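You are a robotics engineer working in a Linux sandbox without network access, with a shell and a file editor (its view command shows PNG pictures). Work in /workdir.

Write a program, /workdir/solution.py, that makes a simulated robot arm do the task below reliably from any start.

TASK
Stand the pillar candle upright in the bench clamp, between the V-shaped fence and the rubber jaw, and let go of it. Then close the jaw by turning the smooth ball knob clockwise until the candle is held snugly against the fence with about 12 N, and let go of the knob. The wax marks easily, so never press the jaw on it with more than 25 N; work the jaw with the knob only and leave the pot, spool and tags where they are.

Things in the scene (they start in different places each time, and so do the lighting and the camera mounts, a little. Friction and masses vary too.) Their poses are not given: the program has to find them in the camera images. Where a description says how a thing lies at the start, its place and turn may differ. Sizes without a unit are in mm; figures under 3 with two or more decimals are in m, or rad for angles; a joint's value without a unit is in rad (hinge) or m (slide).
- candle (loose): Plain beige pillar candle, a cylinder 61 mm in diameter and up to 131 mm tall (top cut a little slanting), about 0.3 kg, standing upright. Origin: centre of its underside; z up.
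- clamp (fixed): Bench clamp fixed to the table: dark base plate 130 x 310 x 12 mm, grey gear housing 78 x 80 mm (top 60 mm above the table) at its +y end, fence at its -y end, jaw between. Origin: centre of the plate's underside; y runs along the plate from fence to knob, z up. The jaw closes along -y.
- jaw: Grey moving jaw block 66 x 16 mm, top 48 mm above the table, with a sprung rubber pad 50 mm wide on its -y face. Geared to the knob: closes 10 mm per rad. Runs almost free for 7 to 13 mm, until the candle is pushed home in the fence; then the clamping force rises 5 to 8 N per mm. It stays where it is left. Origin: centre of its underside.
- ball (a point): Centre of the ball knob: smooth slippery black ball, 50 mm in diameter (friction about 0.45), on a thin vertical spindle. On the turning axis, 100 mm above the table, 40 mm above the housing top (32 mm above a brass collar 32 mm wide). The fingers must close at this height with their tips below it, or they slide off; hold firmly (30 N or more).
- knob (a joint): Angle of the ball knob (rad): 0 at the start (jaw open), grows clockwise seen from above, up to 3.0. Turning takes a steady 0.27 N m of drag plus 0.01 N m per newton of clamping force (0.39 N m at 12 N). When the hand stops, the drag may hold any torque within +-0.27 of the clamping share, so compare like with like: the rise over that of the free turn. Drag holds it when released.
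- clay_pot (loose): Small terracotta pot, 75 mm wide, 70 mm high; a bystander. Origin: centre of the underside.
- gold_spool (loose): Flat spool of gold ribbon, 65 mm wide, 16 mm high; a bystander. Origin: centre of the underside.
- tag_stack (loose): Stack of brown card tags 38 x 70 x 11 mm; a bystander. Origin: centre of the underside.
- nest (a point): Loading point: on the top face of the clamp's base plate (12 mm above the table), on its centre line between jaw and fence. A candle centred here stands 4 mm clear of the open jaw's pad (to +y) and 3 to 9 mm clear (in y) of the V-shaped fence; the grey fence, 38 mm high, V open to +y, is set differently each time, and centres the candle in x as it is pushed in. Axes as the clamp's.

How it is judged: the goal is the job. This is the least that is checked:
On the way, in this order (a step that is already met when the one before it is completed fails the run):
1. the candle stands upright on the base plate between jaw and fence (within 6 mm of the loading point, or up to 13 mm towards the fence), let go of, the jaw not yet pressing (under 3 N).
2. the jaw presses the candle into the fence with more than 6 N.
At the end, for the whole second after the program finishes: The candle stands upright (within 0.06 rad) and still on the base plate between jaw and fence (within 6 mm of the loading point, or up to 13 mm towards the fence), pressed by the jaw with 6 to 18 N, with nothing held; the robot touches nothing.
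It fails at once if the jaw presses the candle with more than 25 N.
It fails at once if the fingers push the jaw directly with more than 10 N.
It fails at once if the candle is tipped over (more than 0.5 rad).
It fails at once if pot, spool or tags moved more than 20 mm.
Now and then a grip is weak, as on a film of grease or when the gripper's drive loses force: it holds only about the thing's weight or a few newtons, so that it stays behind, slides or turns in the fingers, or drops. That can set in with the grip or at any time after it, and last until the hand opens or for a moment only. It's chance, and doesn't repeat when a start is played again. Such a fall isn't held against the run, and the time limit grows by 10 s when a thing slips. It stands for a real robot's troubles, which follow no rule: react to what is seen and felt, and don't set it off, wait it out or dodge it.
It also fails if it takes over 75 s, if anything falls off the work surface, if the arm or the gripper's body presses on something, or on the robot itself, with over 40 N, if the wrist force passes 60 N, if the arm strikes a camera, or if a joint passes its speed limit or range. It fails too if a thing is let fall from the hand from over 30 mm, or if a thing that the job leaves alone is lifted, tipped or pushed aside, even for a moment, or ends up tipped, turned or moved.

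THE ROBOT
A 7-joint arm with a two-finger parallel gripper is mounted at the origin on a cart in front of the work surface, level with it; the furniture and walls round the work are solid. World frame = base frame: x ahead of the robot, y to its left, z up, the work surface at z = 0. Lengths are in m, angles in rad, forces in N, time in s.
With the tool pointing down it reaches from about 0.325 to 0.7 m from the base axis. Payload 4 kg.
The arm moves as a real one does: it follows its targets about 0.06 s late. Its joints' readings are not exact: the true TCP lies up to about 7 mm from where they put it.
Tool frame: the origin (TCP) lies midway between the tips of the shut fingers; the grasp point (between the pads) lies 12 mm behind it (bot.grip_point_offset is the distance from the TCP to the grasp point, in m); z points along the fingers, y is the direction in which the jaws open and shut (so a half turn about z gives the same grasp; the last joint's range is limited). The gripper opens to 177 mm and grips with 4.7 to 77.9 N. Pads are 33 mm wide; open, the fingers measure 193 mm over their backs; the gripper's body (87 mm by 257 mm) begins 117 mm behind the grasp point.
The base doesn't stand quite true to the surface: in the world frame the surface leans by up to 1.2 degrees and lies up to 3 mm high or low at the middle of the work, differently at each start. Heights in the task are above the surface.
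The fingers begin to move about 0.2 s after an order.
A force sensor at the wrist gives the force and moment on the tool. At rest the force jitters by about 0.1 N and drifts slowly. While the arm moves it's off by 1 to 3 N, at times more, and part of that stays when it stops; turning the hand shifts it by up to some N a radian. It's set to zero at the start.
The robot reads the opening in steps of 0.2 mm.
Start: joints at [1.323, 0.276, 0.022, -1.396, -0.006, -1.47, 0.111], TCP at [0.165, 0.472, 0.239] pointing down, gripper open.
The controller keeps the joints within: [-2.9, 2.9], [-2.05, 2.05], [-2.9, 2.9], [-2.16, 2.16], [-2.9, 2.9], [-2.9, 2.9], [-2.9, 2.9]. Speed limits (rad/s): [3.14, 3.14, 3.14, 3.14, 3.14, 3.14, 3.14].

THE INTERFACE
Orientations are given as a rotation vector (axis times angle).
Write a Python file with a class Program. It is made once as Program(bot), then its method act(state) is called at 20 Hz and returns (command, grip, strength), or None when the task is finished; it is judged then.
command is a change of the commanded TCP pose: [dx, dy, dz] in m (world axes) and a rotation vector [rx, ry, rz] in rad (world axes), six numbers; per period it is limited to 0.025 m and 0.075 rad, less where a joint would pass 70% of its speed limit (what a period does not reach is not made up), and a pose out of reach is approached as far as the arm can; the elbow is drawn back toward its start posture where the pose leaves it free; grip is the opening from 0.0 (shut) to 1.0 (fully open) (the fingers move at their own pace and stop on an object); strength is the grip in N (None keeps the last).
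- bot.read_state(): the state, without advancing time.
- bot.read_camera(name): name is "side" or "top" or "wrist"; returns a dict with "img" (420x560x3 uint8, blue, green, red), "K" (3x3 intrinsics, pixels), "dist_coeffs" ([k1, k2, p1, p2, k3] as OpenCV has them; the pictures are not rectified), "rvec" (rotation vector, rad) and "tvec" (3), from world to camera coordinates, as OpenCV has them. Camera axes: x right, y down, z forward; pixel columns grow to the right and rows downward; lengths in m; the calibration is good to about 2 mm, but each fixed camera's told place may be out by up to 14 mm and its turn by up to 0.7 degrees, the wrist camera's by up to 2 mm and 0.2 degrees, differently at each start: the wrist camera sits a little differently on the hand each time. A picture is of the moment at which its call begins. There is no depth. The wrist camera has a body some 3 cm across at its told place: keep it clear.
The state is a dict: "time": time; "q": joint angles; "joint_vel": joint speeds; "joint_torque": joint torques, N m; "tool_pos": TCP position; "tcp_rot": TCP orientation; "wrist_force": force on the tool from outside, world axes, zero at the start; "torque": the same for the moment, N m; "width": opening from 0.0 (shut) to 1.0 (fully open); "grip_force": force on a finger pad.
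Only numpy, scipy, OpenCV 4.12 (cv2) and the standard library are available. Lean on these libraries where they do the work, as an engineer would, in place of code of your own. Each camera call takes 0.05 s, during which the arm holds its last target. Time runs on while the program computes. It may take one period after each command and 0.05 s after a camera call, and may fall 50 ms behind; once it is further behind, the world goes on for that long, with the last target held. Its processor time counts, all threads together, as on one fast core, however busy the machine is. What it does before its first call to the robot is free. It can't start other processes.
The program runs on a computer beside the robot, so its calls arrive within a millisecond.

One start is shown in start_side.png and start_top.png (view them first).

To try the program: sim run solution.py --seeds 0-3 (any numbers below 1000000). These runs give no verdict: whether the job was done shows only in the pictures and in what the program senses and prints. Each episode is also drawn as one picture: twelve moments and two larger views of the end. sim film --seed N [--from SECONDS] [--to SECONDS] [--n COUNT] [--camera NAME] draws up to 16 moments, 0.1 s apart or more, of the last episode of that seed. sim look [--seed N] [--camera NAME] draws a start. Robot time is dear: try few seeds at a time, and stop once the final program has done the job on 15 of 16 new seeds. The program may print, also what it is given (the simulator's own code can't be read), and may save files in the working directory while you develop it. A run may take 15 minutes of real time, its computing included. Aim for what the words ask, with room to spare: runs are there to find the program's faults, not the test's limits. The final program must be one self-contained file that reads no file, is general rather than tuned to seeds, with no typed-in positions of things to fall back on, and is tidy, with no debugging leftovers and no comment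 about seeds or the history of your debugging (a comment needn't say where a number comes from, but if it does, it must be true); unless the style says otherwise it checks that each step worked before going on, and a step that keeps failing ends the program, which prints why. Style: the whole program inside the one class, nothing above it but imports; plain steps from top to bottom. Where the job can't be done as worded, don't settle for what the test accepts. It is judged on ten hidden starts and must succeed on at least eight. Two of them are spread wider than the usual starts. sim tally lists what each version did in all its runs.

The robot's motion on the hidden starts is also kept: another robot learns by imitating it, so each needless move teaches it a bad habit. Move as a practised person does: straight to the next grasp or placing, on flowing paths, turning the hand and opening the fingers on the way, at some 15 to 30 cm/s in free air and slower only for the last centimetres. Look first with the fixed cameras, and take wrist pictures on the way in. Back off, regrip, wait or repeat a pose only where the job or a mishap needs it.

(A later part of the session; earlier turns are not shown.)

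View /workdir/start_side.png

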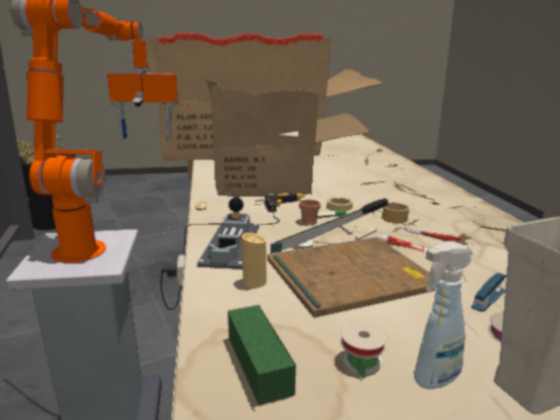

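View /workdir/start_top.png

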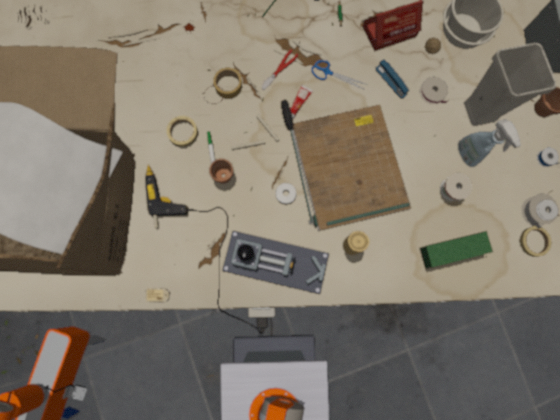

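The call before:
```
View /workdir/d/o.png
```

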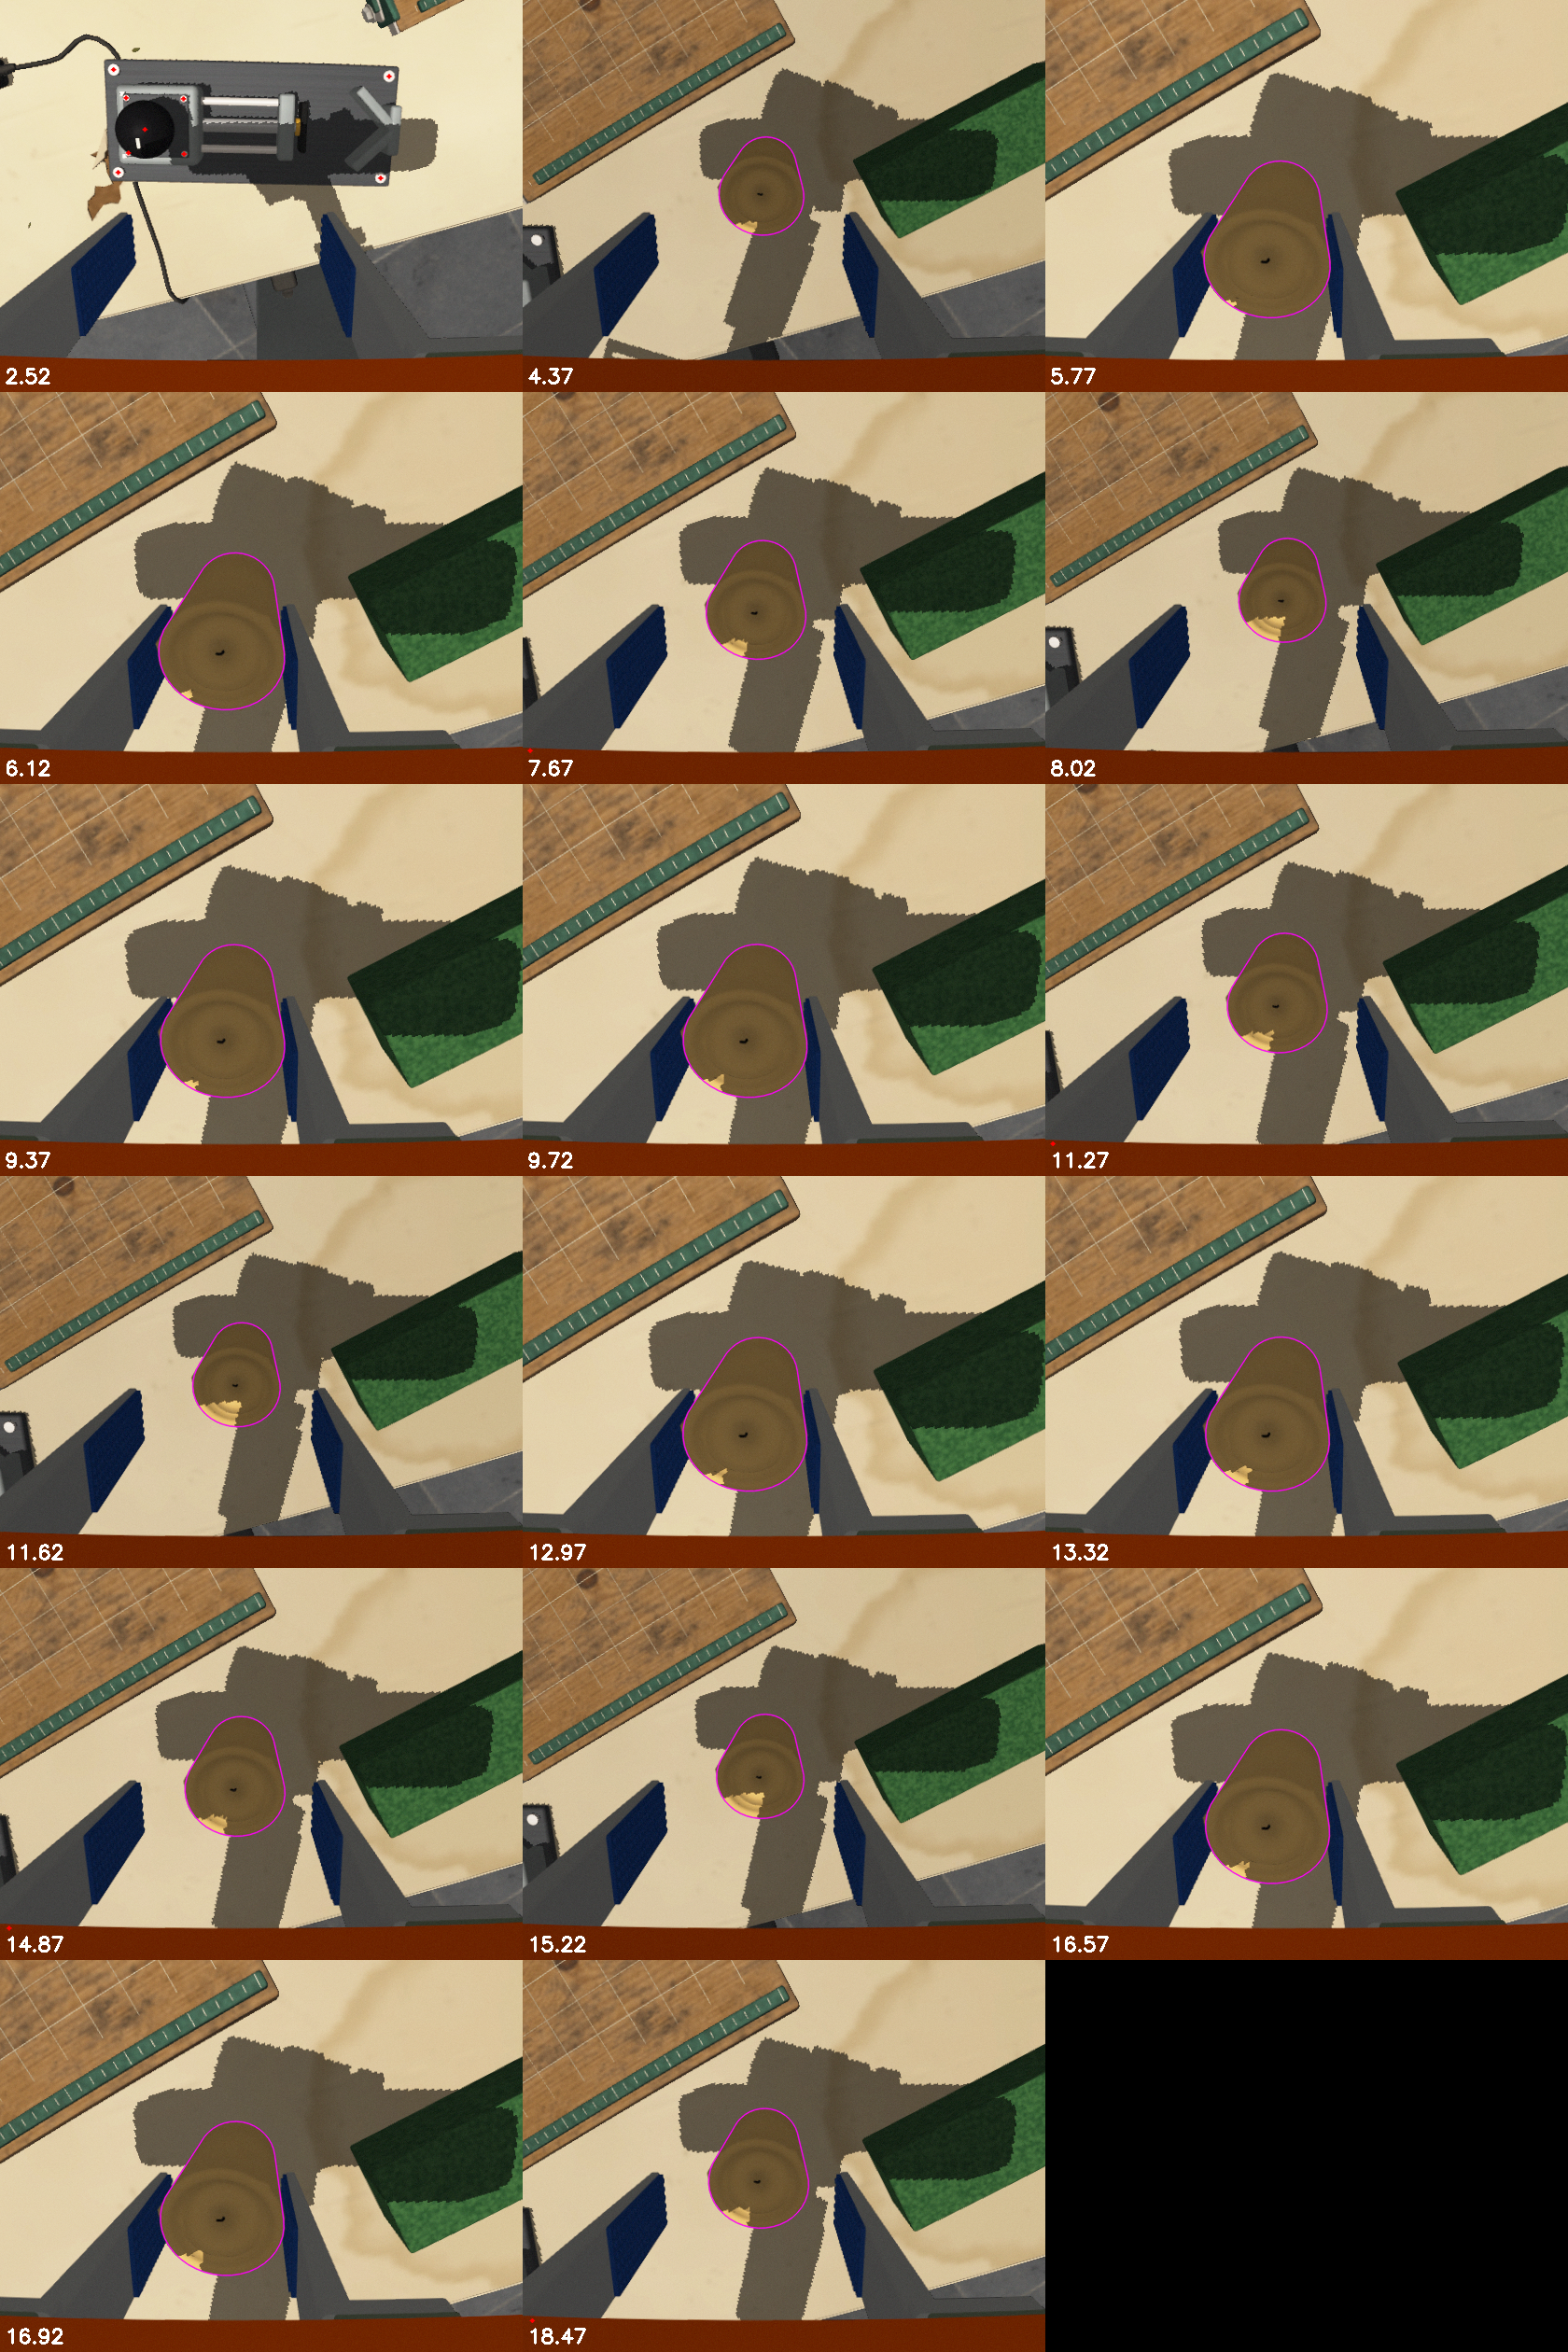

